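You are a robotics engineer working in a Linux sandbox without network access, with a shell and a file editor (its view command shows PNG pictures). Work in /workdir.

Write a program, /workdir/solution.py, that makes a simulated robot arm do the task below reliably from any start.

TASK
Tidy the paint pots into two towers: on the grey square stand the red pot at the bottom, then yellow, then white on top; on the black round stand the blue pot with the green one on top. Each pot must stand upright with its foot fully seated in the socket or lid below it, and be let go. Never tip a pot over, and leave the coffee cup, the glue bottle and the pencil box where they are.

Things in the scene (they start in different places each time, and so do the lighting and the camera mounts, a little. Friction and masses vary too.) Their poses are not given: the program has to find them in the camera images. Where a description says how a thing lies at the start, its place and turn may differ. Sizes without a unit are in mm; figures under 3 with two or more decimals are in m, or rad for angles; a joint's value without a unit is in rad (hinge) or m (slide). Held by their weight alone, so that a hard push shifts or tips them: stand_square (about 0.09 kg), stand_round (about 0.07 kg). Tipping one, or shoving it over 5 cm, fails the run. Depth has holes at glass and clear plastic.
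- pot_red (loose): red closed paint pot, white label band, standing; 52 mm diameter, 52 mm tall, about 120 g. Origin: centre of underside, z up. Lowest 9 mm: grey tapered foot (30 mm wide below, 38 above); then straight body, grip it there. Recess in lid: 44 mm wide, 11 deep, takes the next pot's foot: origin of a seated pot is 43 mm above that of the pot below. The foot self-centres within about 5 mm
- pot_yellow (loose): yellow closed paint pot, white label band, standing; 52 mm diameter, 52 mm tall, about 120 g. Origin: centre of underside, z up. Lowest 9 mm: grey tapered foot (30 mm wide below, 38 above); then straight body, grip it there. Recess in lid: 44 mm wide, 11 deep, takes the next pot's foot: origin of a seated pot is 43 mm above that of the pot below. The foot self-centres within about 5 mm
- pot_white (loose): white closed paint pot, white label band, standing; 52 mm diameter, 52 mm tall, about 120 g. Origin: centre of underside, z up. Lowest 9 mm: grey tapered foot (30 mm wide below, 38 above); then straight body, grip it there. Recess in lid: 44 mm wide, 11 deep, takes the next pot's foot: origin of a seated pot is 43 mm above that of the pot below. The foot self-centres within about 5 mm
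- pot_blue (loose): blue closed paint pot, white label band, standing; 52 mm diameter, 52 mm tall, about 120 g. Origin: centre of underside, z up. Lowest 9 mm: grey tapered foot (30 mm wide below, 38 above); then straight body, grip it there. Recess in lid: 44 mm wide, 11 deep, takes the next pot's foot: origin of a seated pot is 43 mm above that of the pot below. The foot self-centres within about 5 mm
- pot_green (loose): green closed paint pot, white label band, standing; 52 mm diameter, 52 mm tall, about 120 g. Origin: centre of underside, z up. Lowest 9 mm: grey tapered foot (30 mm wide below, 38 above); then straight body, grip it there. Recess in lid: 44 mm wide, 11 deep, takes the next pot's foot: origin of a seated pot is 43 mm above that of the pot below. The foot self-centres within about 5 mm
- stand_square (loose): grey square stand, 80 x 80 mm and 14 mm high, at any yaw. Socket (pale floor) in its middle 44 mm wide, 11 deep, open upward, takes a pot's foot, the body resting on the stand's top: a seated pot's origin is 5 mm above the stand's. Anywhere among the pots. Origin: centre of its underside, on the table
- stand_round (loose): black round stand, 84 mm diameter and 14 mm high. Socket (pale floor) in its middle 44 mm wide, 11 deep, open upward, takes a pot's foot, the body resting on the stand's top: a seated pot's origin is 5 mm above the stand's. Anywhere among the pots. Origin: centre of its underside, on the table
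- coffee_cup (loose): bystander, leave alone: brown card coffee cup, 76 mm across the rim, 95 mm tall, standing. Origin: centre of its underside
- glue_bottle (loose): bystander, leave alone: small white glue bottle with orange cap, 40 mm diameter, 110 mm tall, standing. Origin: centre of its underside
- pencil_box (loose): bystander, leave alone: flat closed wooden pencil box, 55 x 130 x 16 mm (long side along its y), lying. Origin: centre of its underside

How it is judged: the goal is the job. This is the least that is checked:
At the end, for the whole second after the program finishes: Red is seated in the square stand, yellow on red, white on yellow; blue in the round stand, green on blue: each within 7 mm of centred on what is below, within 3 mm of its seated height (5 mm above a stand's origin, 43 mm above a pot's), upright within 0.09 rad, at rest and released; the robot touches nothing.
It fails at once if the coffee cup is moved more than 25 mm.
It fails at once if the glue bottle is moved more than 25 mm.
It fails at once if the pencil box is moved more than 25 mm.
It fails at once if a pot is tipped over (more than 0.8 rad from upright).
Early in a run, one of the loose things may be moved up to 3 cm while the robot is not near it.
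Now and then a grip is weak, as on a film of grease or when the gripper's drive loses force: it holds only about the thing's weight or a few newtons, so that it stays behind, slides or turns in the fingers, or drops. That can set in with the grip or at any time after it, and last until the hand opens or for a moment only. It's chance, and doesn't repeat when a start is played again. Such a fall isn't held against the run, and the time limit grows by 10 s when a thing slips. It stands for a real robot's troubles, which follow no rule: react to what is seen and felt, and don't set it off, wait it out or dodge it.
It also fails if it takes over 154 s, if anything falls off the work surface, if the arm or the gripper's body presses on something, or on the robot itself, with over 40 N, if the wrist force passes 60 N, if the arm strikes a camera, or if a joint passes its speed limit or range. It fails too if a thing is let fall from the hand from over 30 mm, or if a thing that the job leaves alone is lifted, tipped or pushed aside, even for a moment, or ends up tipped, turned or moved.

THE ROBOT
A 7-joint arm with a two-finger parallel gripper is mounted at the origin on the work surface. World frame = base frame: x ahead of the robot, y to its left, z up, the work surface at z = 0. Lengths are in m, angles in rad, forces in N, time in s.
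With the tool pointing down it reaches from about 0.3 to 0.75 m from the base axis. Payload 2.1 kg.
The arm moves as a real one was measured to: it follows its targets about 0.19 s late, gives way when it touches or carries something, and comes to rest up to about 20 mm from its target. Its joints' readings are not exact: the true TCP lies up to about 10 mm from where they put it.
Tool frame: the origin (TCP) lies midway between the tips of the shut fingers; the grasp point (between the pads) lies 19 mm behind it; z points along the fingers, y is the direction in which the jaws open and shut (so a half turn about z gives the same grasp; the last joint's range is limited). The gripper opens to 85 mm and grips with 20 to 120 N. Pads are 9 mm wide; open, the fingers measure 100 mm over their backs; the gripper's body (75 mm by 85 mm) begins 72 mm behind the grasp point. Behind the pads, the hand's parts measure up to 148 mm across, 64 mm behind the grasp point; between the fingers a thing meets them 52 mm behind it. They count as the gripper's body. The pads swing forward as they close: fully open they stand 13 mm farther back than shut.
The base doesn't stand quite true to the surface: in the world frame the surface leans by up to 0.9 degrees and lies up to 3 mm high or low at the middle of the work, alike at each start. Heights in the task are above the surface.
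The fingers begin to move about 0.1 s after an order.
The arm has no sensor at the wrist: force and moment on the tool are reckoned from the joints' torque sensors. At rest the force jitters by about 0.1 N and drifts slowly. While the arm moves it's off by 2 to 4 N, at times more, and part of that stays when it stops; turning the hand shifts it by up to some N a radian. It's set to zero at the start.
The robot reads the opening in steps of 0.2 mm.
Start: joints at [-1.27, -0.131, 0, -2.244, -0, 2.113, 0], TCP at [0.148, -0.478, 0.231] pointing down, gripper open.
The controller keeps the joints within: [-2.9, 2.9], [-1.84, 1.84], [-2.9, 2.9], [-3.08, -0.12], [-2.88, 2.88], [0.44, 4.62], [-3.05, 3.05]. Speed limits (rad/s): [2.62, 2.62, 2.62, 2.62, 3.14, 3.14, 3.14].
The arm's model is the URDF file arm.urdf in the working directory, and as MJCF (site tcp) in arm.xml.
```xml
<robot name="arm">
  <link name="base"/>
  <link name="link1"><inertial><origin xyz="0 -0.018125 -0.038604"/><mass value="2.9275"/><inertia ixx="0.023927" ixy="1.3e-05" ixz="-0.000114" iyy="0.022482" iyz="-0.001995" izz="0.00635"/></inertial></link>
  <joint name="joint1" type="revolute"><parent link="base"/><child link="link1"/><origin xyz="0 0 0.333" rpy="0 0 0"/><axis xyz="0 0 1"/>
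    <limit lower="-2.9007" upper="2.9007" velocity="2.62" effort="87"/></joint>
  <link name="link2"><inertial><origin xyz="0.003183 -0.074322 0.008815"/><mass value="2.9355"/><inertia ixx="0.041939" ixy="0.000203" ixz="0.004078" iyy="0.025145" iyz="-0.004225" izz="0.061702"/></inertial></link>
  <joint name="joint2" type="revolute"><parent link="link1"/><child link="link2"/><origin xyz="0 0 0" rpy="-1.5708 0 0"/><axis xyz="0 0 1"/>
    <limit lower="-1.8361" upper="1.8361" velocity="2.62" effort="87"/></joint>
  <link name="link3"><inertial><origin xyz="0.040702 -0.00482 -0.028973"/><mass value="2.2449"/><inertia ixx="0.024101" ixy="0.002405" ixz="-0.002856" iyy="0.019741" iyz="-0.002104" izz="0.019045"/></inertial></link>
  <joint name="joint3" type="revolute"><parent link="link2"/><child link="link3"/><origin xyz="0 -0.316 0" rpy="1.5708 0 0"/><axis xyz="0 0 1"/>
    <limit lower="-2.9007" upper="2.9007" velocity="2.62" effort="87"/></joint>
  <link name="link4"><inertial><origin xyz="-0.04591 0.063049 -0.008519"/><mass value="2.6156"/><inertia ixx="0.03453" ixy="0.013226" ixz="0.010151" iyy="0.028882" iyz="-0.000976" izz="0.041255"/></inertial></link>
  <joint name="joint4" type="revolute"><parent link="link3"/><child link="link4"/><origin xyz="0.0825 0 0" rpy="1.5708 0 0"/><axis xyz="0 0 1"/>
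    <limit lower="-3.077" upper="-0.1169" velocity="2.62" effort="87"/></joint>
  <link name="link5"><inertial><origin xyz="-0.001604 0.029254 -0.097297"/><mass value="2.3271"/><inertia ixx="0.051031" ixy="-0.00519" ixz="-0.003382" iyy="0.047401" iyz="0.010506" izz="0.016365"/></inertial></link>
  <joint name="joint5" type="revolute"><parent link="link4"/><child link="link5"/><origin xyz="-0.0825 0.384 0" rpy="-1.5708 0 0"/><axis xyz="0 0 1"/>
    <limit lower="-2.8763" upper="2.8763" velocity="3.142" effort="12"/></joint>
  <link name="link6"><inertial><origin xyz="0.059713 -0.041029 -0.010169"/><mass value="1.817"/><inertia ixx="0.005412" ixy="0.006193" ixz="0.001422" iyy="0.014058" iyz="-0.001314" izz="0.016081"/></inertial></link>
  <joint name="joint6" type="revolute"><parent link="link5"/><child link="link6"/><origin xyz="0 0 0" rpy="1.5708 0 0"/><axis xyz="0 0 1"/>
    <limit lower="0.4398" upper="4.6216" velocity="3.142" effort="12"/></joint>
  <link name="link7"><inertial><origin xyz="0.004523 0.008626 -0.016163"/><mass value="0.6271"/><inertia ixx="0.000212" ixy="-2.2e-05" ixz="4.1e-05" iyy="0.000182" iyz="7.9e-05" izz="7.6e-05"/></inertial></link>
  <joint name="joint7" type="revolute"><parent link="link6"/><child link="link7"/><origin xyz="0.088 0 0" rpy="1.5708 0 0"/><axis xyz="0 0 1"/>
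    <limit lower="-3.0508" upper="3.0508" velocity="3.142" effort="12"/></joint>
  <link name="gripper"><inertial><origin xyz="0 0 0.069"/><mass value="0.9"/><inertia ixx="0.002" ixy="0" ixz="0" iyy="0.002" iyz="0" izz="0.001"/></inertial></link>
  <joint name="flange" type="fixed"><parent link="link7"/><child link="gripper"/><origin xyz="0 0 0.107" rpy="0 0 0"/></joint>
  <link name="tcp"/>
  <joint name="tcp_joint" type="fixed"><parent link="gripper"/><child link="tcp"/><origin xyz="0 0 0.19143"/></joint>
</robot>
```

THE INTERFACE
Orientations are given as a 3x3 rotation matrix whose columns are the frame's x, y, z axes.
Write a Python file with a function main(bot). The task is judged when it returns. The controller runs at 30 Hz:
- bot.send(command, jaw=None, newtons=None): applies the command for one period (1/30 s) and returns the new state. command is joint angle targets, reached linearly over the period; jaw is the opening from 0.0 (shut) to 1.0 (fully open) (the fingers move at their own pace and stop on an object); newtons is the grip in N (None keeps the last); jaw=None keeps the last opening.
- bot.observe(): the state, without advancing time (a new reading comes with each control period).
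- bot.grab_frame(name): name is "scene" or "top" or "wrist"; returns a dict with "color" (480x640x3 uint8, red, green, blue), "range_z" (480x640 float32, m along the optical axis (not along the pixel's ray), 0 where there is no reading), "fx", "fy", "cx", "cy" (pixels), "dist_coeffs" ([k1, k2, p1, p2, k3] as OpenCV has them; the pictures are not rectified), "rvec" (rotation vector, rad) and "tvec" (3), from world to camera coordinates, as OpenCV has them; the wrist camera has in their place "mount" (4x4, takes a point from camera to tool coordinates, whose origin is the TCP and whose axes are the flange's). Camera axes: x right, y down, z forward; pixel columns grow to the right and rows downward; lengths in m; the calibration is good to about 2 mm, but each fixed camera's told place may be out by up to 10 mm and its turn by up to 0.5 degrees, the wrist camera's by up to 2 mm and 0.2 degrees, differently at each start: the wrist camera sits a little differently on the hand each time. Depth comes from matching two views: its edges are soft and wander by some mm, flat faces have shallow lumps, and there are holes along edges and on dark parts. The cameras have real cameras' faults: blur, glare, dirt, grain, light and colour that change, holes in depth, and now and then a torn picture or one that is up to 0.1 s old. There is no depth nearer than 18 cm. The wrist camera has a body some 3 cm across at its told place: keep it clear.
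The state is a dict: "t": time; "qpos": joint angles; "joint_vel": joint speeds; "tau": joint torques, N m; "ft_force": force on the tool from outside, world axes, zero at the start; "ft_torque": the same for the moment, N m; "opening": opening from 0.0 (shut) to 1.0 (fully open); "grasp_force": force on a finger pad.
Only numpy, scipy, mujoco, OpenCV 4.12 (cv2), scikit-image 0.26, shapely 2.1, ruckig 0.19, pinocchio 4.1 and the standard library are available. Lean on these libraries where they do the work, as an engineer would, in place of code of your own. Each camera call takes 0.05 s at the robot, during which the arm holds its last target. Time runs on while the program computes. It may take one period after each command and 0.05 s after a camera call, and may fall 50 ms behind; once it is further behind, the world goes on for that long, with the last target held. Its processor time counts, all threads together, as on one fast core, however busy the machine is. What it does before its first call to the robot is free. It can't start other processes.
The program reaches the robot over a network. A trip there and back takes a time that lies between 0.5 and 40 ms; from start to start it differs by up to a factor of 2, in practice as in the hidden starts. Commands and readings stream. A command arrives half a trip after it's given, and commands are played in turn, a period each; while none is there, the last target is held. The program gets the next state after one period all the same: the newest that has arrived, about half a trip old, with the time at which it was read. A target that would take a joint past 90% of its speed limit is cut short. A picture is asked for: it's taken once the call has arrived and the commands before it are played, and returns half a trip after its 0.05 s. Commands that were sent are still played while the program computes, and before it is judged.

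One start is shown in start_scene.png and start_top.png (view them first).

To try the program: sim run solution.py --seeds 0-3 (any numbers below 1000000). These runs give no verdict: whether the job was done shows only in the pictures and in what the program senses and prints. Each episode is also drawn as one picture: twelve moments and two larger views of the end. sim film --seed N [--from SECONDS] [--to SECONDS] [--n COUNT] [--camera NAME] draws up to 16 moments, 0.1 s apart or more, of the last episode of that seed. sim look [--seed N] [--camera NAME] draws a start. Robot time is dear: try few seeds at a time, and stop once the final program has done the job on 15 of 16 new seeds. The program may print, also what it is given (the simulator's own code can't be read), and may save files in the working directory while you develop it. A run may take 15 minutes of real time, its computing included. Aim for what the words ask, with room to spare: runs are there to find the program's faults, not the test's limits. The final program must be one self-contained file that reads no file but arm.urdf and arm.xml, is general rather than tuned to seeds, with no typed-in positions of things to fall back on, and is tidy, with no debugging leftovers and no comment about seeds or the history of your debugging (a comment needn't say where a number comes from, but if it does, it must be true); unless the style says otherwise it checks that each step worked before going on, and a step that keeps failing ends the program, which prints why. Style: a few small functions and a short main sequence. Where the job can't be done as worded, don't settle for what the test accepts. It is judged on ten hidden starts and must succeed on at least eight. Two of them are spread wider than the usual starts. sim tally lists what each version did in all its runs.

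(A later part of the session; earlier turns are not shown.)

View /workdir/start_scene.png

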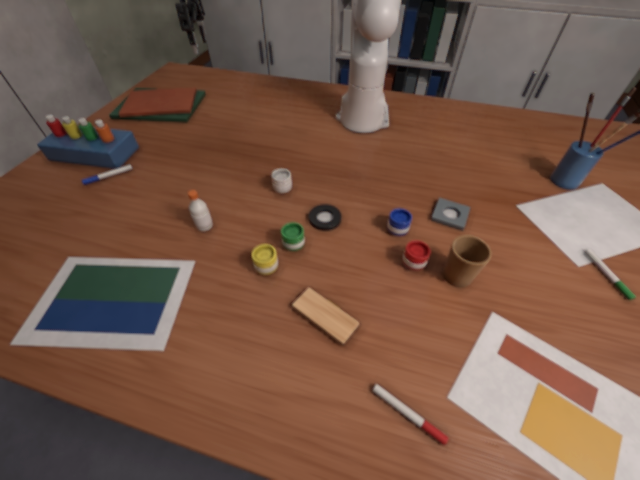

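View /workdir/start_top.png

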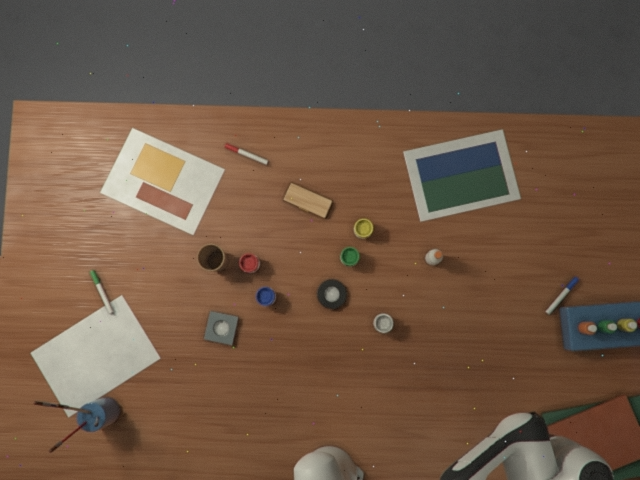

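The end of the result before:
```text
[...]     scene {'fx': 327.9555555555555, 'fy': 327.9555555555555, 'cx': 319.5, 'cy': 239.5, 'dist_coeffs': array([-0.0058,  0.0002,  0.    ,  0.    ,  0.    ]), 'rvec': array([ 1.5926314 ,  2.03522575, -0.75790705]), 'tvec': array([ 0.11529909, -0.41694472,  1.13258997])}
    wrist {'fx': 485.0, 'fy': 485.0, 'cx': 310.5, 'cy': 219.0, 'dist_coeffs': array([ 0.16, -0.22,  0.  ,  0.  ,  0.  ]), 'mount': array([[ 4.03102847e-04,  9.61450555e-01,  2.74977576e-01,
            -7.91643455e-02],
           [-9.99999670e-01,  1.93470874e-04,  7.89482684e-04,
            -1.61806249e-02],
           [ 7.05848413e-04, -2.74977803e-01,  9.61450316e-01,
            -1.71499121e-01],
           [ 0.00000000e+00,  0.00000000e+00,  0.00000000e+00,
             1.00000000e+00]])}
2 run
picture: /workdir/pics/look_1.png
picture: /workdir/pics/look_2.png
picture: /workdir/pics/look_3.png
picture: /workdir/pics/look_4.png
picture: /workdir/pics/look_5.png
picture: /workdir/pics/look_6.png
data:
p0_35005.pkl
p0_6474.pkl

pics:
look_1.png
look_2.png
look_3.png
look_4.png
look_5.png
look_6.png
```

```bash
cd /workdir; cat > v0.py <<'E'
import cv2,numpy as np,pickle
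ims=[cv2.imread(f'pics/look_{i}.png') for i in range(1,7)]
print(ims[0].shape)
cv2.imwrite('m.png',np.vstack([np.hstack(ims[:3]),np.hstack(ims[3:])]))
rows=[]
for k in (6474,35005):
    d=pickle.load(open(f'data/p0_{k}.pkl','rb'))
    r=[]
    for n in('top','scene'):
        f=d[n][0]
        R=cv2.Rodrigues(f['rvec'])[0]; t=f['tvec']; print(n,-R.T@t)
        v,u=np.mgrid[:480,:640]
        P=np.stack([(u-f['cx'])/f['fx'],(v-f['cy'])/f['fy'],np.ones_like(u)],-1)*f['range_z'][...,None]
        W=(P-t)@R
        h=cv2.applyColorMap(np.clip((W[...,2]+.02)/.12*255,0,255).astype(np.uint8),cv2.COLORMAP_TURBO); h[f['range_z']==0]=0
        r.append(h)
    r.append(d['wrist'][0]['color'][...,::-1])
    rows.append(np.hstack(r))
cv2.imwrite('m2.png',np.vstack(rows))
E
python v0.py
```

View /workdir/m.png

View /workdir/m2.png

```text
(480, 640, 3)
top [ 0.41264988 -0.00343405  1.68867637]
scene [1.05536706 0.15255276 0.61556361]
top [0.39013481 0.00858036 1.70652775]
scene [1.06003735 0.1324683  0.5732973 ]
```

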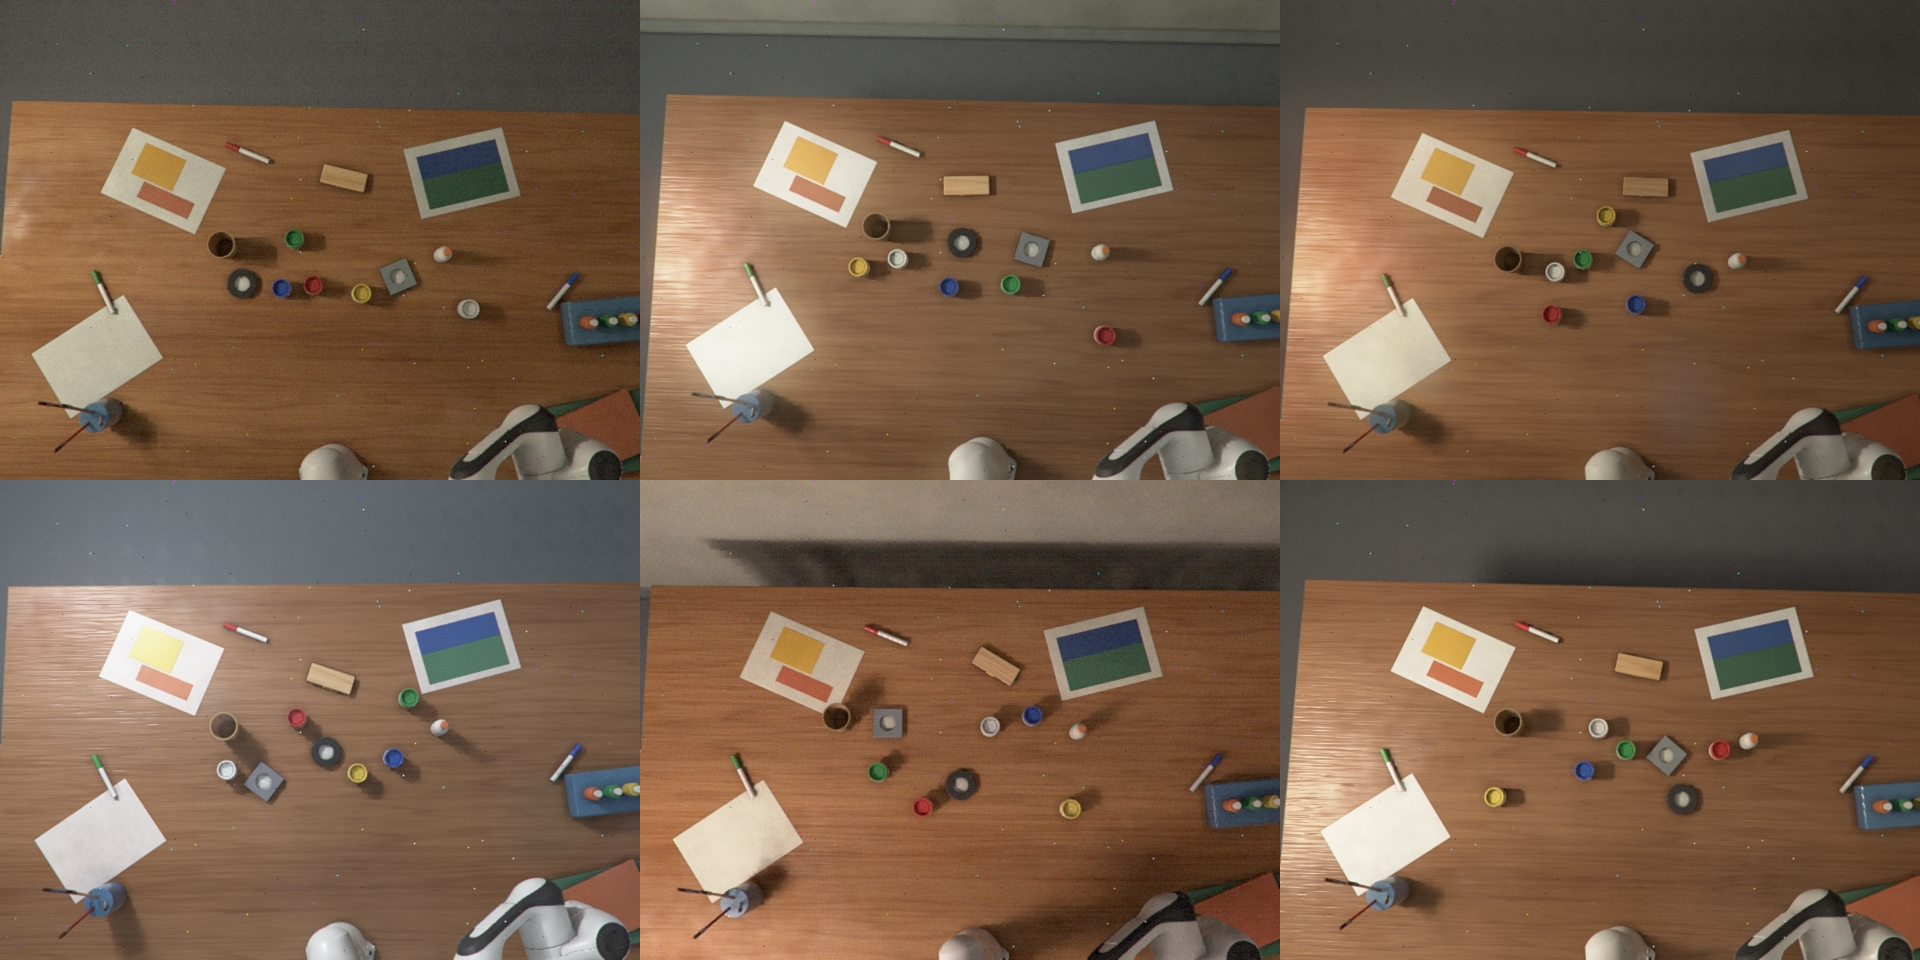

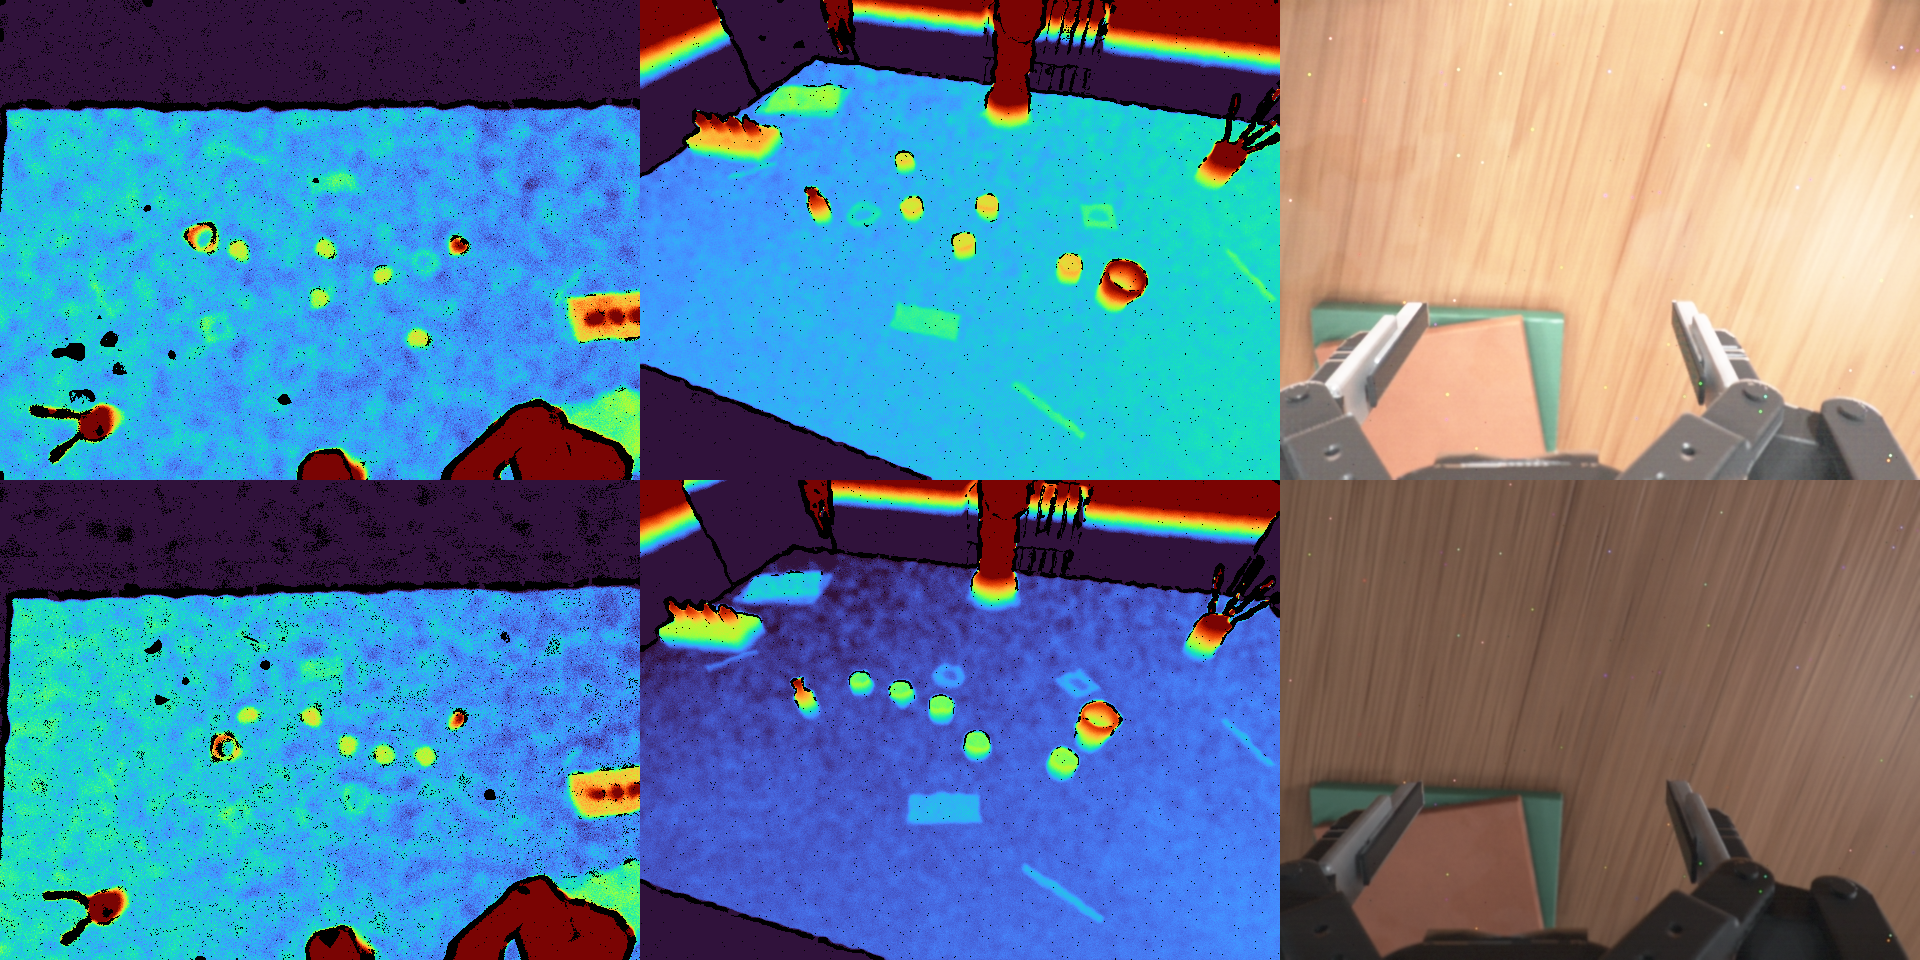

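```bash
cd /workdir; cat > probe1.py <<'E'
import numpy as np, pickle, mujoco
from scipy.spatial.transform import Rotation as Rot
M=mujoco.MjModel.from_xml_path('arm.xml'); D=mujoco.MjData(M)
def fk(q):
    D.qpos[:]=q; mujoco.mj_kinematics(M,D); mujoco.mj_comPos(M,D)
    return D.site_xpos[0].copy(), D.site_xmat[0].reshape(3,3).copy()
def down(y): return Rot.from_euler('z',y).as_matrix()@np.diag([1,-1,-1.])
def ik(p,R,q):
    q=q.copy(); J=np.zeros((6,7)); free=[0,1,3,4,5,6]
    for _ in range(30):
        a,b=fk(q); e=np.r_[p-a,Rot.from_matrix(R@b.T).as_rotvec()]
        if np.abs(e).max()<1e-5: break
        mujoco.mj_jacSite(M,D,J[:3],J[3:],0)
        q[free]+=np.clip(np.linalg.solve(J[:,free],e),-.3,.3)
    return q
def main(bot):
    log=[];fr=[]
    S=dict(q=bot.observe()['qpos'].copy(),bias=np.zeros(7)); S['q'][2]=0
    p,R=fk(S['q']); S['p']=p;S['y']=np.arctan2(R[1,0],R[0,0])
    def send(q,tag):
        s=bot.send(q+S['bias']); log.append((tag,q.copy(),S['bias'].copy(),s)); return s
    def move(p,y,T,ki=0,hold=1.2):
        p=np.array(p);n=int(T*30)
        for i in range(1,n+1):
            u=i/n;u=u**3*(10-15*u+6*u*u)
            S['q']=ik(S['p']+u*(p-S['p']),down(S['y']+u*(y-S['y'])),S['q']); send(S['q'],'m')
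        S['p']=p;S['y']=y
        for i in range(int(hold*30)):
            s=send(S['q'],'h')
            if i>8: S['bias']+=ki/30*(S['q']-s['qpos'])
            if i%6==5: print(np.round((fk(s['qpos'])[0]-p)*1e3,1),end=' ')
        print('\n',p,y,'qerr',np.round((s['qpos']-S['q'])*1e3,1),'bias',np.round(S['bias']*1e3,1),np.round(s['ft_force'],1))
        fr.append((bot.grab_frame('wrist'),bot.observe()))
    out={n:bot.grab_frame(n) for n in('top','scene')}
    move([.45,-.15,.35],0,2.5)
    move([.45,.15,.35],0,1.5)
    move([.5,.15,.16],0,1.5)
    move([.5,0,.16],0,1.2)
    move([.5,-.15,.16],0,1.2)
    move([.5,0,.16],0,1.2,2,2)
    move([.5,0,.16],1.2,1.2,2,2)
    move([.5,0,.16],-1.2,2,2,2)
    move([.55,0,.16],0,1.5,2,2)
    move([.5,0,.16],0,1,2,2)
    move([.5,0,.25],0,1,2,2)
    move([.5,0.005,.25],0,.5,2,2)
    out['log']=log;out['fr']=fr
    pickle.dump(out,open('data/p1.pkl','wb'))
E
sim run probe1.py --seeds 0
python - <<'E'
import pickle,cv2,numpy as np
d=pickle.load(open('/workdir/data/p1.pkl','rb'))
ims=[f['color'][...,::-1] for f,s in d['fr']]
def dep(f):
    z=f['range_z'];h=cv2.applyColorMap(np.clip((z-np.percentile(z[z>0],10))/.15*255,0,255).astype(np.uint8),cv2.COLORMAP_TURBO);h[z==0]=0;return h
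cv2.imwrite('/workdir/m.png',np.vstack([np.hstack(ims[:3]),np.hstack(ims[3:5]+[ims[6]]),np.hstack([dep(d['fr'][i][0]) for i in (3,4,6)])]))
E
```

View /workdir/m.png

```text
seed 0: ran (38.43 s)
  peaks (forces smoothed over 0.04 s; joint_speed as a share of its limit): {'wrist_N': 1.38, 'joint_speed': 0.68}
  printed:
    [ 0.5  0.1 -7. ] [ 0.5  0.1 -6.8] [ 0.5  0.1 -6.8] [ 0.5  0.1 -6.8] [ 0.5  0.1 -6.8] [ 0.5  0.1 -6.8] 
     [ 0.45 -0.15  0.35] 0 qerr [ -8.1  -9.5   8.9 -29.7   0.   33.   16.1] bias [0. 0. 0. 0. 0. 0. 0.] [-5.3 -2.1 -1.9]
    [-3.7 -1.2 -6.7] [-3.1 -1.1 -6.6] [-3.  -1.  -6.5] [-3.  -1.  -6.5] [-3.  -1.  -6.5] [-3.  -1.  -6.5] 
     [0.45 0.15 0.35] 0 qerr [ -8.7  -7.8   9.  -23.8   0.   14.8 -10.4] bias [0. 0. 0. 0. 0. 0. 0.] [-5.  -2.2 -1.6]
    [-5.3  1.9 -4.8] [-5.1  2.  -4.7] [-5.1  2.  -4.7] [-5.1  2.  -4.7] [-5.1  2.  -4.7] [-5.1  2.  -4.7] 
     [0.5  0.15 0.16] 0 qerr [  3.8   8.1   2.7   1.1   0.  -11.3  19.8] bias [0. 0. 0. 0. 0. 0. 0.] [-6.4 -2.3  1.5]
    [ 0.7 -0.  -5.9] [ 0.6 -0.  -6. ] [ 0.6 -0.  -6. ] [ 0.6 -0.  -6. ] [ 0.6 -0.  -6. ] [ 0.6 -0.  -6. ] 
     [0.5  0.   0.16] 0 qerr [  3.4  27.   -3.4  20.9   0.  -16.4  16.1] bias [0. 0. 0. 0. 0. 0. 0.] [-5.4 -0.7 -1.1]
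    [-6.3  2.4 -3.1] [-6.2  2.3 -3.4] [-6.1  2.3 -3.3] [-6.1  2.3 -3.3] [-6.1  2.3 -3.3] [-6.1  2.3 -3.3] 
     [ 0.5  -0.15  0.16] 0 qerr [  4.5  -7.6  -3.6 -17.2   0.    2.1  16.6] bias [0. 0. 0. 0. 0. 0. 0.] [-7.2 -0.8 -0.1]
    [ 1.3  0.4 -6. ] [ 1.2  0.4 -6.1] [ 1.1  0.4 -5.6] [ 0.8  0.4 -3.4] [ 0.1  0.4 -1.1] [-0.5  0.4  0.1] [-0.7  0.4  0.2] [-0.6  0.4  0.1] [-0.5  0.3  0.2] [-0.5  0.1  0.2] 
     [0.5  0.   0.16] 0 qerr [-1.7 -2.   1.8 -2.   0.   0.6  0.6] bias [  5.6 -26.1  -8.  -19.8  -0.   16.5   8.7] [-4.8 -4.1 -2.8]
    [-0.4 -0.1  0.2] [-0.4 -0.1  0.2] [-0.4 -0.1  0.2] [-0.4 -0.1  0.2] [-0.4 -0.1  0.2] [-0.4 -0.1  0.2] [-0.4 -0.1  0.2] [-0.4 -0.1  0.2] [-0.4 -0.1  0.2] [-0.4 -0.1  0.2] 
     [0.5  0.   0.16] 1.2 qerr [-1.7 -2.   1.4 -2.   0.   0.8 -0.6] bias [ 11.2 -19.3 -12.9 -12.9  -0.1  13.7 -17. ] [-3.4 -4.7 -0.6]
    [-0.4 -0.9  0.2] [-0.4 -0.9  0.2] [-0.4 -0.9  0.2] [-0.4 -0.9  0.2] [-0.4 -0.9  0.2] [-0.4 -0.9  0.2] [-0.4 -0.7  0.2] [-0.4 -0.4  0.2] [-0.4 -0.1  0.2] [-0.4 -0.   0.2] 
     [0.5  0.   0.16] -1.2 qerr [ 0.1 -2.  -0.2 -2.   0.   0.8  0.3] bias [ 15.3 -12.6 -12.3  -5.9  -0.1  10.9  12. ] [-1.8  0.7 -0.9]
    [-0.1  1.8  0.7] [0.1 1.8 0.8] [0.1 1.8 0.9] [-0.1  1.8  0.8] [0.2 1.8 0.4] [ 0.5  1.5 -0.1] [ 0.6  1.  -0.2] [ 0.5  0.7 -0.2] [ 0.4  0.6 -0.2] [ 0.4  0.5 -0.2] 
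     [0.55 0.   0.16] 0 qerr [ 3.5  1.6 -2.5  1.6  0.  -0.4  0.2] bias [  3.3   7.4  -8.7  26.5  -0.1 -33.  -19.2] [-6.9 -0.8 -0.5]
    [ 4.5  0.4 -0.7] [ 3.7  0.4 -0.9] [ 3.   0.4 -1.3] [ 1.9  0.4 -1.3] [ 0.5  0.4 -0.7] [-0.6  0.4  0. ] [-1.   0.4  0.3] [-0.8  0.1  0.3] [-0.7 -0.2  0.3] [-0.7 -0.3  0.3] 
     [0.5  0.   0.16] 0 qerr [ 2.1 -2.9 -2.7 -2.8  0.   0.7  0.2] bias [ -7.6 -26.    0.6 -19.9  -0.2  16.5 -19.9] [-3.1 -1.7 -0.5]
    [ 2.1 -0.3 -0.8] [ 1.8 -0.3 -0.9] [ 0.1 -0.3 -1.4] [-2.3 -0.3 -0.9] [-2.8 -0.3  0.9] [-1.8 -0.3  1.1] [-0.5 -0.3  0.3] [ 0.2 -0.3 -0.3] [ 0.4 -0.3 -0.3] [ 0.4 -0.3 -0.2] 
     [0.5  0.   0.25] 0 qerr [ 2.   2.1 -2.7  2.   0.  -0.6 -0.3] bias [-14.6   8.8   9.8  28.5  -0.2 -33.7 -18.8] [-5.  -2.5 -0.3]
    [ 0.4 -3.5 -0.2] [ 0.4 -3.4 -0.2] [ 0.4 -3.3 -0.2] [ 0.4 -2.7 -0.2] [ 0.4 -2.1 -0.2] [ 0.4 -1.5 -0.2] [ 0.4 -0.8 -0.2] [ 0.4 -0.3 -0.2] [ 0.4  0.  -0.2] [ 0.4  0.3 -0.2] 
     [0.5   0.005 0.25 ] 0 qerr [-3.2  2.   3.8  1.9  0.  -0.7 -3.1] bias [  6.7   2.   -0.8  22.1  -0.2 -31.4  13. ] [-4.7 -2.1 -1. ]
seed 0 drawn, picture: /workdir/pics/film_3_0.png
1 run
```

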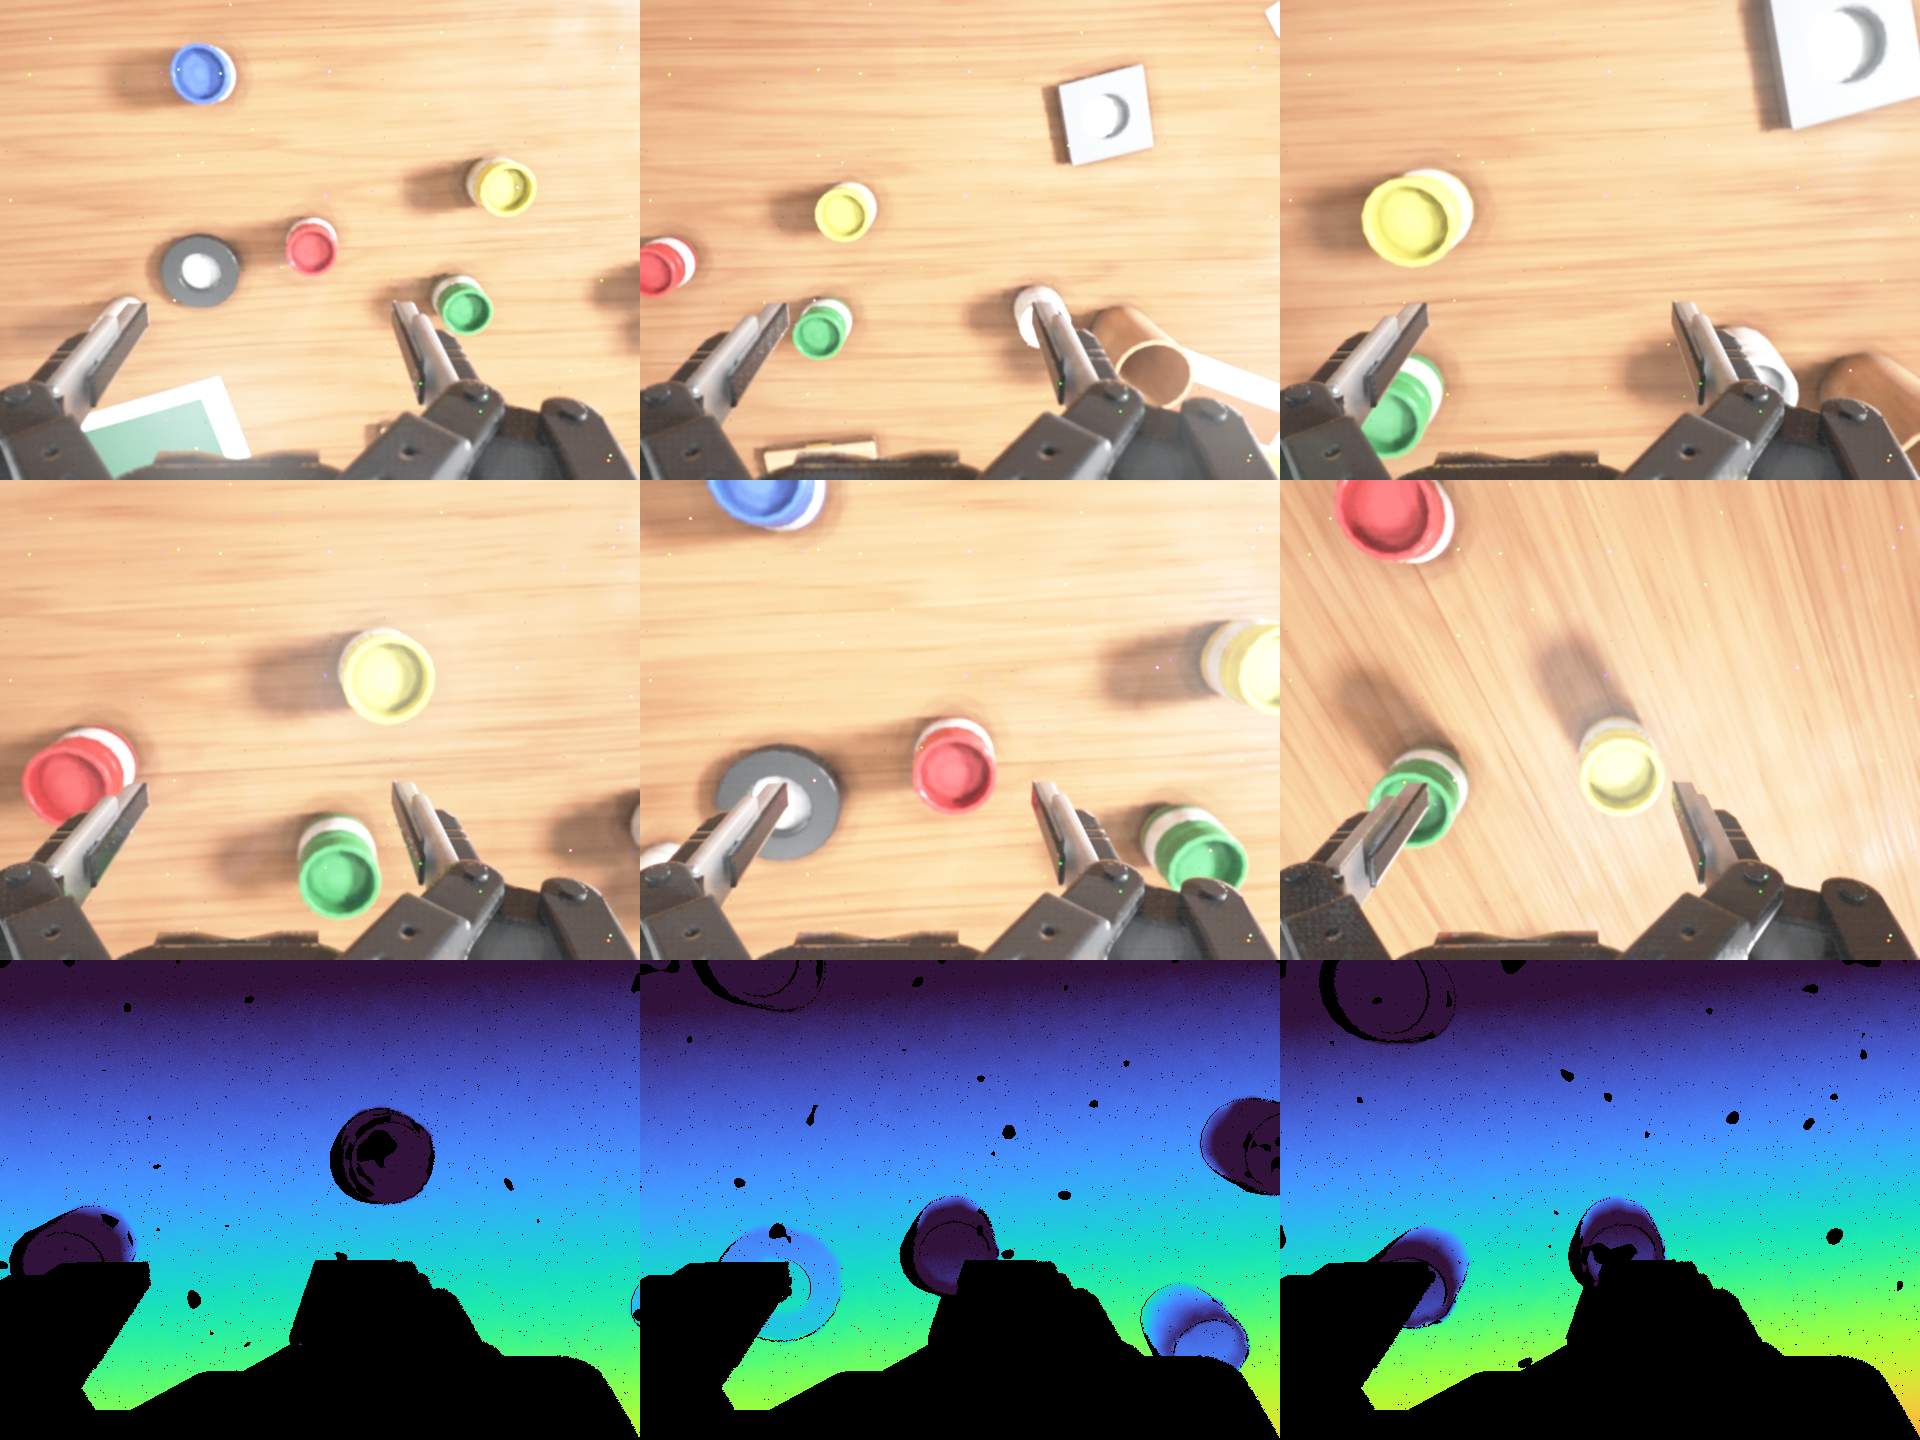

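```bash
cd /workdir; cat > a1.py <<'E'
import pickle,numpy as np,cv2
np.set_printoptions(suppress=True,precision=4,linewidth=170)
from probe1 import fk
d=pickle.load(open('data/p1.pkl','rb'));L=d['log']
t=np.array([l[3]['t'] for l in L]);c=np.array([l[1]+l[2] for l in L]);q=np.array([l[3]['qpos'] for l in L]);v=np.array([l[3]['joint_vel'] for l in L])
print(np.diff(t)[:20])
a=np.gradient(v,axis=0)*30
for j in range(7):
  for dl in (0,1,2,3):
    e=np.roll(c[:,j],dl)-q[:,j]; m=np.abs(v[:,j])>.01; m[:4]=0
    if m.sum()<10: continue
    A=np.c_[v[m,j],np.sign(v[m,j]),np.ones(m.sum()),a[m,j]]
    x=np.linalg.lstsq(A,e[m],rcond=None)[0]; print(j,dl,x,np.std(A@x-e[m]).round(4),m.sum())
rows=[]
for f,s in d['fr']:
    p,R=fk(s['qpos']);T=np.eye(4);T[:3,:3]=R;T[:3,3]=p;T=T@f['mount']
    K=np.array([[f['fx'],0,f['cx']],[0,f['fy'],f['cy']],[0,0,1]])
    vv,u=np.mgrid[:480,:640]
    r=cv2.undistortPoints(np.stack([u,vv],-1).reshape(-1,1,2).astype(np.float32),K,f['dist_coeffs']).reshape(480,640,2)
    z=f['range_z'];P=np.dstack([r*z[...,None],z])@T[:3,:3].T+T[:3,3]
    Q=P[z>0][::7];m=np.abs(Q[:,2]-np.median(Q[:,2]))<.012
    A=np.c_[Q[:,:2]-[.5,0],np.ones(len(Q))]
    for _ in range(4):
        x=np.linalg.lstsq(A[m],Q[m,2],rcond=None)[0];m=np.abs(A@x-Q[:,2])<.003
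    h=P[...,2]-((P[...,0]-.5)*x[0]+P[...,1]*x[1]+x[2])
    print(p,x,np.std((A@x-Q[:,2])[m]).round(4))
    rgb=f['color'].astype(float)
    for n,mk in(('yel',(rgb[...,1]-rgb[...,2]>35)&(rgb[...,0]-rgb[...,1]<18)&(rgb[...,0]>rgb[...,1]-5)),('red',rgb[...,0]-rgb[...,1]>75)):
        mm=mk&(h>.049)&(h<.057)&(z>0)
        if mm.sum()>100:
            W=P[mm];xx=np.linalg.lstsq(np.c_[2*W[:,:2],np.ones(len(W))],(W[:,:2]**2).sum(1),rcond=None)[0];print('    ',n,xx[:2],np.sqrt(xx[2]+xx[:2]@xx[:2]).round(4),np.median(h[mm]).round(4),mm.sum())
    im=cv2.applyColorMap(np.clip((h+.005)/.065*255,0,255).astype(np.uint8),cv2.COLORMAP_TURBO);im[z==0]=0;rows.append(im)
cv2.imwrite('m.png',np.vstack([np.hstack(rows[:3]),np.hstack(rows[3:5]+[rows[7]])]))
E
python a1.py
```

View /workdir/m.png

```text
[0.0333 0.0333 0.0334 0.0333 0.0333 0.0334 0.0333 0.0333 0.0334 0.0333 0.0333 0.0334 0.0333 0.0333 0.0334 0.0333 0.0333 0.0334 0.0333 0.0333]
0 0 [0.1733 0.01   0.0017 0.0186] 0.0046 229
0 1 [0.1467 0.0083 0.0011 0.0135] 0.0038 229
0 2 [0.1183 0.007  0.0006 0.0093] 0.0034 229
0 3 [0.0884 0.006  0.0002 0.0059] 0.0033 229
1 0 [ 0.1652  0.0209 -0.0093  0.031 ] 0.006 368
1 1 [ 0.1416  0.0207 -0.0095  0.0251] 0.0061 368
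1 2 [ 0.1163  0.0204 -0.0097  0.0196] 0.0063 368
1 3 [ 0.0896  0.0202 -0.0099  0.0145] 0.0065 368
2 0 [-0.0111  0.0016 -0.0011  0.0237] 0.0049 48
2 1 [-0.0111  0.0016 -0.0011  0.0237] 0.0049 48
2 2 [-0.0111  0.0016 -0.0011  0.0237] 0.0049 48
2 3 [-0.0111  0.0016 -0.0011  0.0237] 0.0049 48
3 0 [0.178  0.0229 0.0042 0.0184] 0.0087 380
3 1 [0.1541 0.0224 0.004  0.0124] 0.0087 380
3 2 [0.1276 0.022  0.0038 0.0068] 0.0088 380
3 3 [0.0989 0.0215 0.0037 0.0015] 0.009 380
5 0 [ 0.1719  0.0236 -0.0072  0.0141] 0.0056 257
5 1 [ 0.1427  0.0235 -0.0073  0.0098] 0.0054 257
5 2 [ 0.1121  0.0234 -0.0073  0.006 ] 0.0053 257
5 3 [ 0.0803  0.0234 -0.0074  0.0027] 0.0052 257
6 0 [ 0.2004  0.0148 -0.0041  0.0147] 0.0065 460
6 1 [ 0.1694  0.0141 -0.0042  0.0089] 0.0057 460
6 2 [ 0.1374  0.0137 -0.0043  0.004 ] 0.0054 460
6 3 [ 0.1044  0.0135 -0.0043 -0.    ] 0.0054 460
[ 0.4505 -0.1499  0.3432] [ 0.015  -0.0241 -0.0006] 0.0011
     yel [0.5173 0.0244] 0.0563 0.0499 111
     red [ 0.5412 -0.1368] 0.0233 0.0499 171
[0.447  0.149  0.3435] [ 0.0272 -0.0116  0.0065] 0.001
     yel [0.63  0.154] 0.1748 0.0505 135
     red [ 0.5547 -0.1299] 0.0231 0.0501 258
[0.4949 0.152  0.1553] [ 0.025  -0.007   0.0051] 0.0008
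     yel [0.4925 0.0637] 0.024 0.0514 937
[ 0.5006 -0.      0.154 ] [ 0.022  -0.0134  0.0033] 0.0008
     yel [0.4864 0.0596] 0.0237 0.0508 663
     red [ 0.5468 -0.1269] 0.0236 0.0512 1016
[ 0.4939 -0.1477  0.1567] [ 0.0172 -0.0187  0.0002] 0.0008
     yel [0.4801 0.0565] 0.0234 0.0509 362
     red [ 0.5403 -0.1304] 0.0238 0.0511 839
[ 0.4995 -0.      0.1602] [ 0.022  -0.014   0.0033] 0.0008
     yel [0.4935 0.056 ] 0.0249 0.0508 550
     red [ 0.5467 -0.1272] 0.0235 0.0513 1071
[ 0.4996 -0.0001  0.1602] [ 0.0258 -0.0124  0.0034] 0.0008
     yel [0.5195 0.039 ] 0.0426 0.0507 320
     red [ 0.546  -0.1281] 0.0236 0.0515 1575
[ 0.4996 -0.      0.1602] [ 0.0191 -0.0111  0.0033] 0.0008
     yel [0.4949 0.055 ] 0.0263 0.0512 663
     red [ 0.5408 -0.1223] 0.0151 0.0508 319
[0.5504 0.0005 0.1598] [ 0.0223 -0.0142  0.0027] 0.0008
     yel [0.496  0.0535] 0.0263 0.0512 771
     red [ 0.5473 -0.1292] 0.0238 0.0514 1733
[ 0.4993 -0.0003  0.1603] [ 0.022  -0.0141  0.0034] 0.0008
     yel [0.4917 0.0556] 0.0256 0.0508 651
     red [ 0.5465 -0.1272] 0.0237 0.0512 1051
[ 0.5004 -0.0003  0.2498] [ 0.0219 -0.0167  0.0032] 0.0009
     yel [0.4853 0.1184] 0.0685 0.05 146
     red [ 0.5479 -0.1314] 0.0236 0.0506 637
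[0.5004 0.0053 0.2498] [ 0.0222 -0.0166  0.0034] 0.0009
     yel [0.4884 0.0571] 0.0236 0.0502 304
     red [ 0.5475 -0.1311] 0.0237 0.0505 730
```

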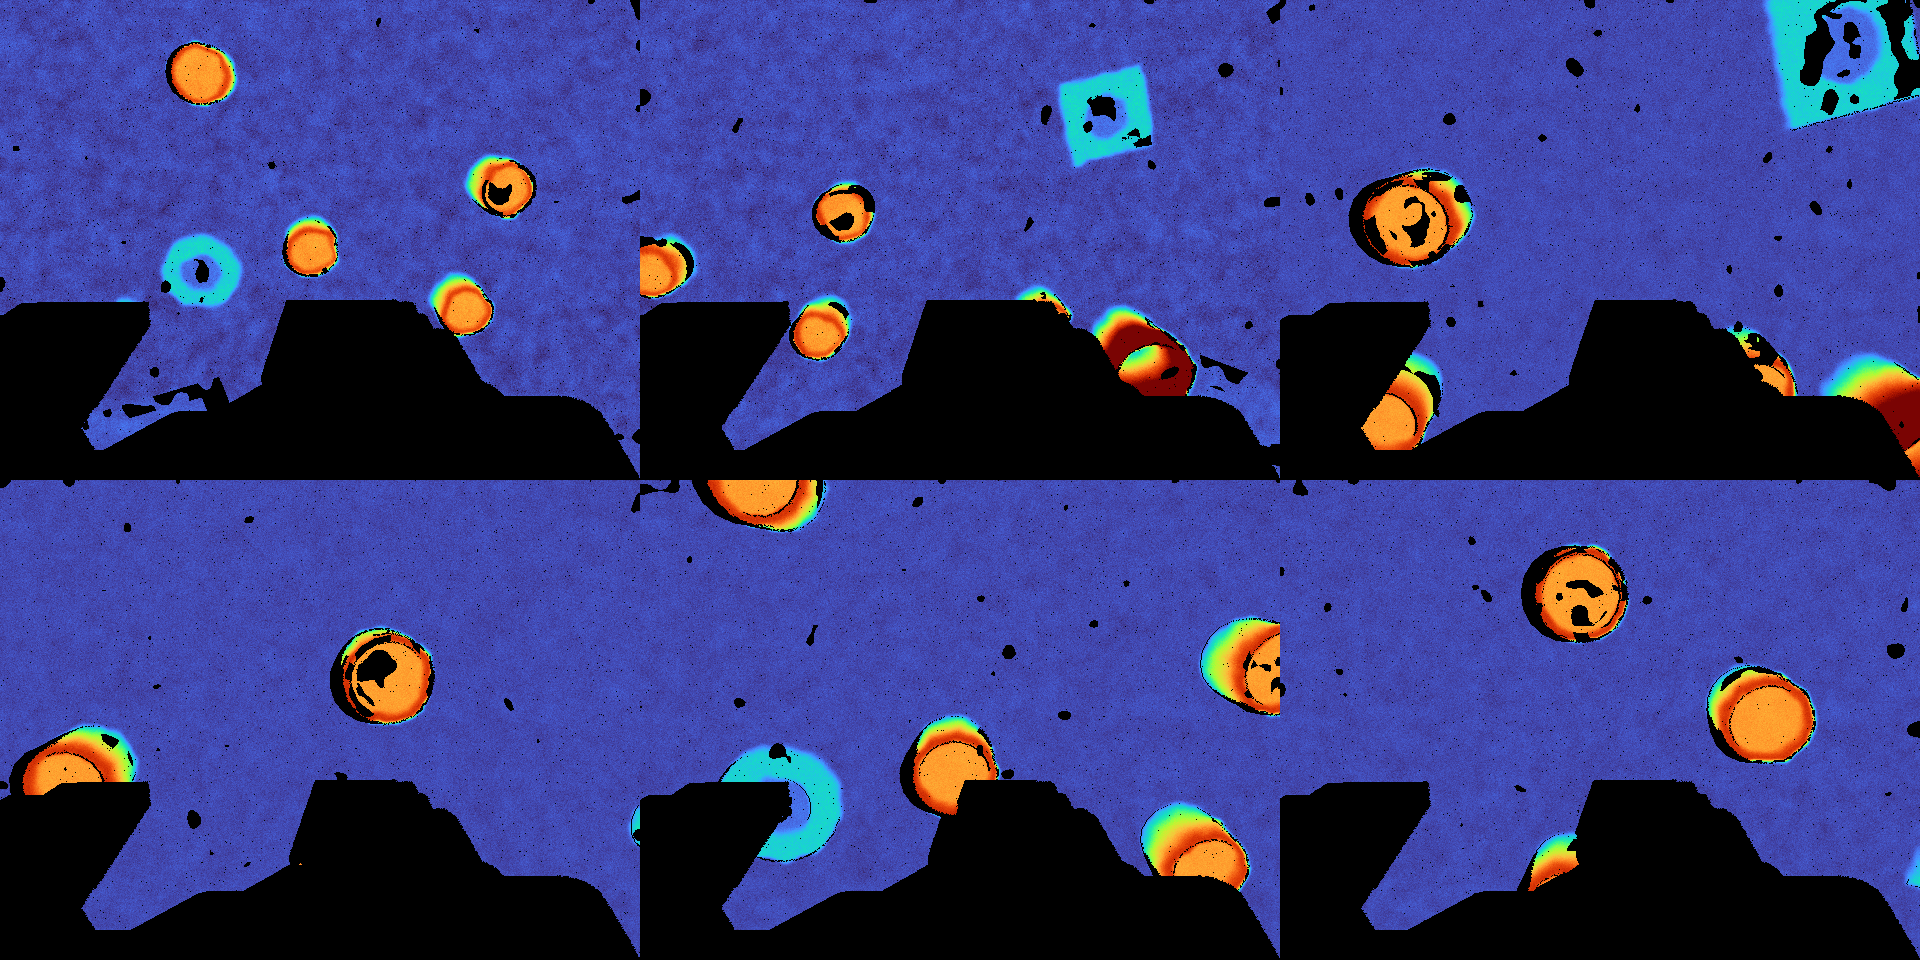

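```bash
cd /workdir; cat > a2.py <<'E'
import pickle,numpy as np,cv2,sys
from scipy.optimize import least_squares
from scipy.spatial.transform import Rotation as Rot
from scipy import ndimage as ni
np.set_printoptions(suppress=True,precision=4,linewidth=170)
from probe1 import fk
d=pickle.load(open('data/p1.pkl','rb'))
def cam(q,mount):
    p,R=fk(q);T=np.eye(4);T[:3,:3]=R;T[:3,3]=p;return T@mount
def prof(P,c,line):
    rz=np.c_[np.linalg.norm(P[:,:2]-c,axis=1),P[:,2]]
    a,b=line[:-1],line[1:];t=np.clip(((rz[:,None]-a)*(b-a)).sum(-1)/((b-a)**2).sum(-1),0,1)
    return np.linalg.norm(rz[:,None]-a-t[...,None]*(b-a),axis=-1).min(1)
POT=np.array([[0,41],[22,41],[22,52],[26,52],[26,0]])/1e3
obs=[];pl=[];marks=[]
for i,(f,s) in enumerate(d['fr']):
    T=cam(s['qpos'],f['mount'])
    K=np.array([[f['fx'],0,f['cx']],[0,f['fy'],f['cy']],[0,0,1]])
    vv,u=np.mgrid[:480,:640]
    r=cv2.undistortPoints(np.stack([u,vv],-1).reshape(-1,1,2).astype(np.float32),K,f['dist_coeffs']).reshape(480,640,2)
    z=f['range_z'];C=np.dstack([r*z[...,None],z]);P=C@T[:3,:3].T+T[:3,3]
    Q=P[z>0][::7];m=np.abs(Q[:,2]-np.median(Q[:,2]))<.012
    A=np.c_[Q[:,:2],np.ones(len(Q))]
    for _ in range(4):
        x=np.linalg.lstsq(A[m],Q[m,2],rcond=None)[0];m=np.abs(A@x-Q[:,2])<.003
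    n=np.r_[-x[:2],1];dd=x[2]/np.linalg.norm(n);n/=np.linalg.norm(n)
    Rl=Rot.align_vectors([[0,0,1]],[n])[0].as_matrix()
    Lv=np.eye(4);Lv[:3,:3]=Rl;Lv[2,3]=-dd;TL=Lv@T
    P=C@TL[:3,:3].T+TL[:3,3]
    pl.append((i,TL[2].copy()))
    lab,k=ni.label((P[...,2]>.035)&(z>0))
    for j in range(1,k+1):
        W=P[lab==j]
        if len(W)<1200 or W[:,2].max()>.065: continue
        c=W[:,:2].mean(0)
        W=P[(z>0)&(np.linalg.norm(P[...,:2]-c,axis=-1)<.04)&(P[...,2]>.02)][::3]
        o=least_squares(lambda c:prof(W,c,POT),c,loss='cauchy',f_scale=.001,x_scale=.001);c=o.x
        cov=len(np.unique((np.arctan2(*(W[W[:,2]>.046,:2]-c).T)*6/np.pi//1)))
        if cov<11: continue
        ids=[a for a,mk in enumerate(marks) if np.linalg.norm(mk-c)<.03]
        if not ids: marks.append(c);ids=[len(marks)-1]
        obs.append((i,ids[0],(np.linalg.inv(TL)@np.r_[c,.052,1])))
def res(x,use):
    dq=x[:7];n=np.r_[x[7:9],1];n/=np.linalg.norm(n);h=x[9];L=x[16:].reshape(-1,3)
    E=np.eye(4);E[:3,:3]=Rot.from_rotvec(x[10:13]).as_matrix();E[:3,3]=x[13:16]
    T=[cam(s['qpos']+dq*use,f['mount']@E) for f,s in d['fr']]
    a=np.array([(T[i]@c)[:3]-L[j] for i,j,c in obs])
    b=np.array([np.r_[(T[i][:3,:3]@p[:3]-n)[:2],T[i][:3,3]@n-h-p[3]] for i,p in pl])
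    return a,b
for use in(0,1):
    x0=np.r_[np.zeros(16),np.c_[marks,np.full(len(marks),.052)].ravel()]
    o=least_squares(lambda x:np.r_[res(x,use)[0].ravel()/.001,(res(x,use)[1]/[.002,.002,.001]).ravel(),x[:7]/.02,x[10:13]/.003,x[13:16]/.002],x0)
    a,b=res(o.x,use);print(o.x[:16]);print(a.std(0),b.std(0))
for (i,j,c),r in zip(obs,a):print(i,j,r*1e3)
print(b*1e3)
E
python a2.py
```

```text
[ 0.      0.      0.      0.      0.      0.      0.     -0.0217  0.0056 -0.0077 -0.0001  0.0035  0.0254  0.0004  0.001   0.0004]
[0.0021 0.0022 0.0013] [0.004  0.0039 0.0007]
[ 0.      0.0086 -0.002   0.0007  0.0206 -0.0107  0.019  -0.0035 -0.0039 -0.0033 -0.0004  0.0026  0.0015 -0.0017 -0.0007 -0.0002]
[0.0004 0.0003 0.    ] [0.0003 0.0002 0.    ]
0 0 [-0.  0. -0.]
0 1 [-0.7617 -0.2051  0.0274]
0 2 [ 0.9072 -0.2102  0.0317]
0 3 [-0.1292  0.2754  0.0878]
1 1 [ 0.5428 -0.5733 -0.0496]
1 3 [ 0.0851 -0.2148 -0.081 ]
2 1 [ 0.134   0.2788 -0.0299]
3 1 [-0.0275  0.0994  0.0078]
4 2 [-0.0171 -0.1412  0.0239]
5 1 [-0.0117 -0.0948  0.0148]
7 1 [ 0.1696 -0.2961  0.0639]
7 3 [ 0.0441 -0.0606 -0.0067]
8 1 [-0.0071  0.2261 -0.0967]
8 2 [-0.1215  0.0357 -0.0524]
9 1 [-0.0498 -0.0397  0.0223]
10 1 [-0.1865  0.1829  0.0147]
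10 2 [ 0.0322  0.3084 -0.0129]
10 4 [ 0.2818 -0.4582 -0.0043]
11 1 [0.1979 0.4217 0.0252]
11 2 [-0.8008  0.0073  0.0096]
11 4 [-0.2818  0.4582  0.0043]
[[-0.3666 -0.0871 -0.0364]
 [ 0.2465 -0.3615  0.0062]
 [ 0.4128 -0.1595  0.0016]
 [ 0.0396  0.2514  0.0108]
 [-0.226   0.3135 -0.0071]
 [ 0.0257  0.1544  0.0137]
 [-0.7898  0.0165 -0.0077]
 [ 0.5214 -0.5022  0.0605]
 [-0.1851  0.2137 -0.1001]
 [ 0.0599  0.2839  0.0292]
 [ 0.1822 -0.0711  0.012 ]
 [ 0.0803 -0.0039  0.0172]]
```

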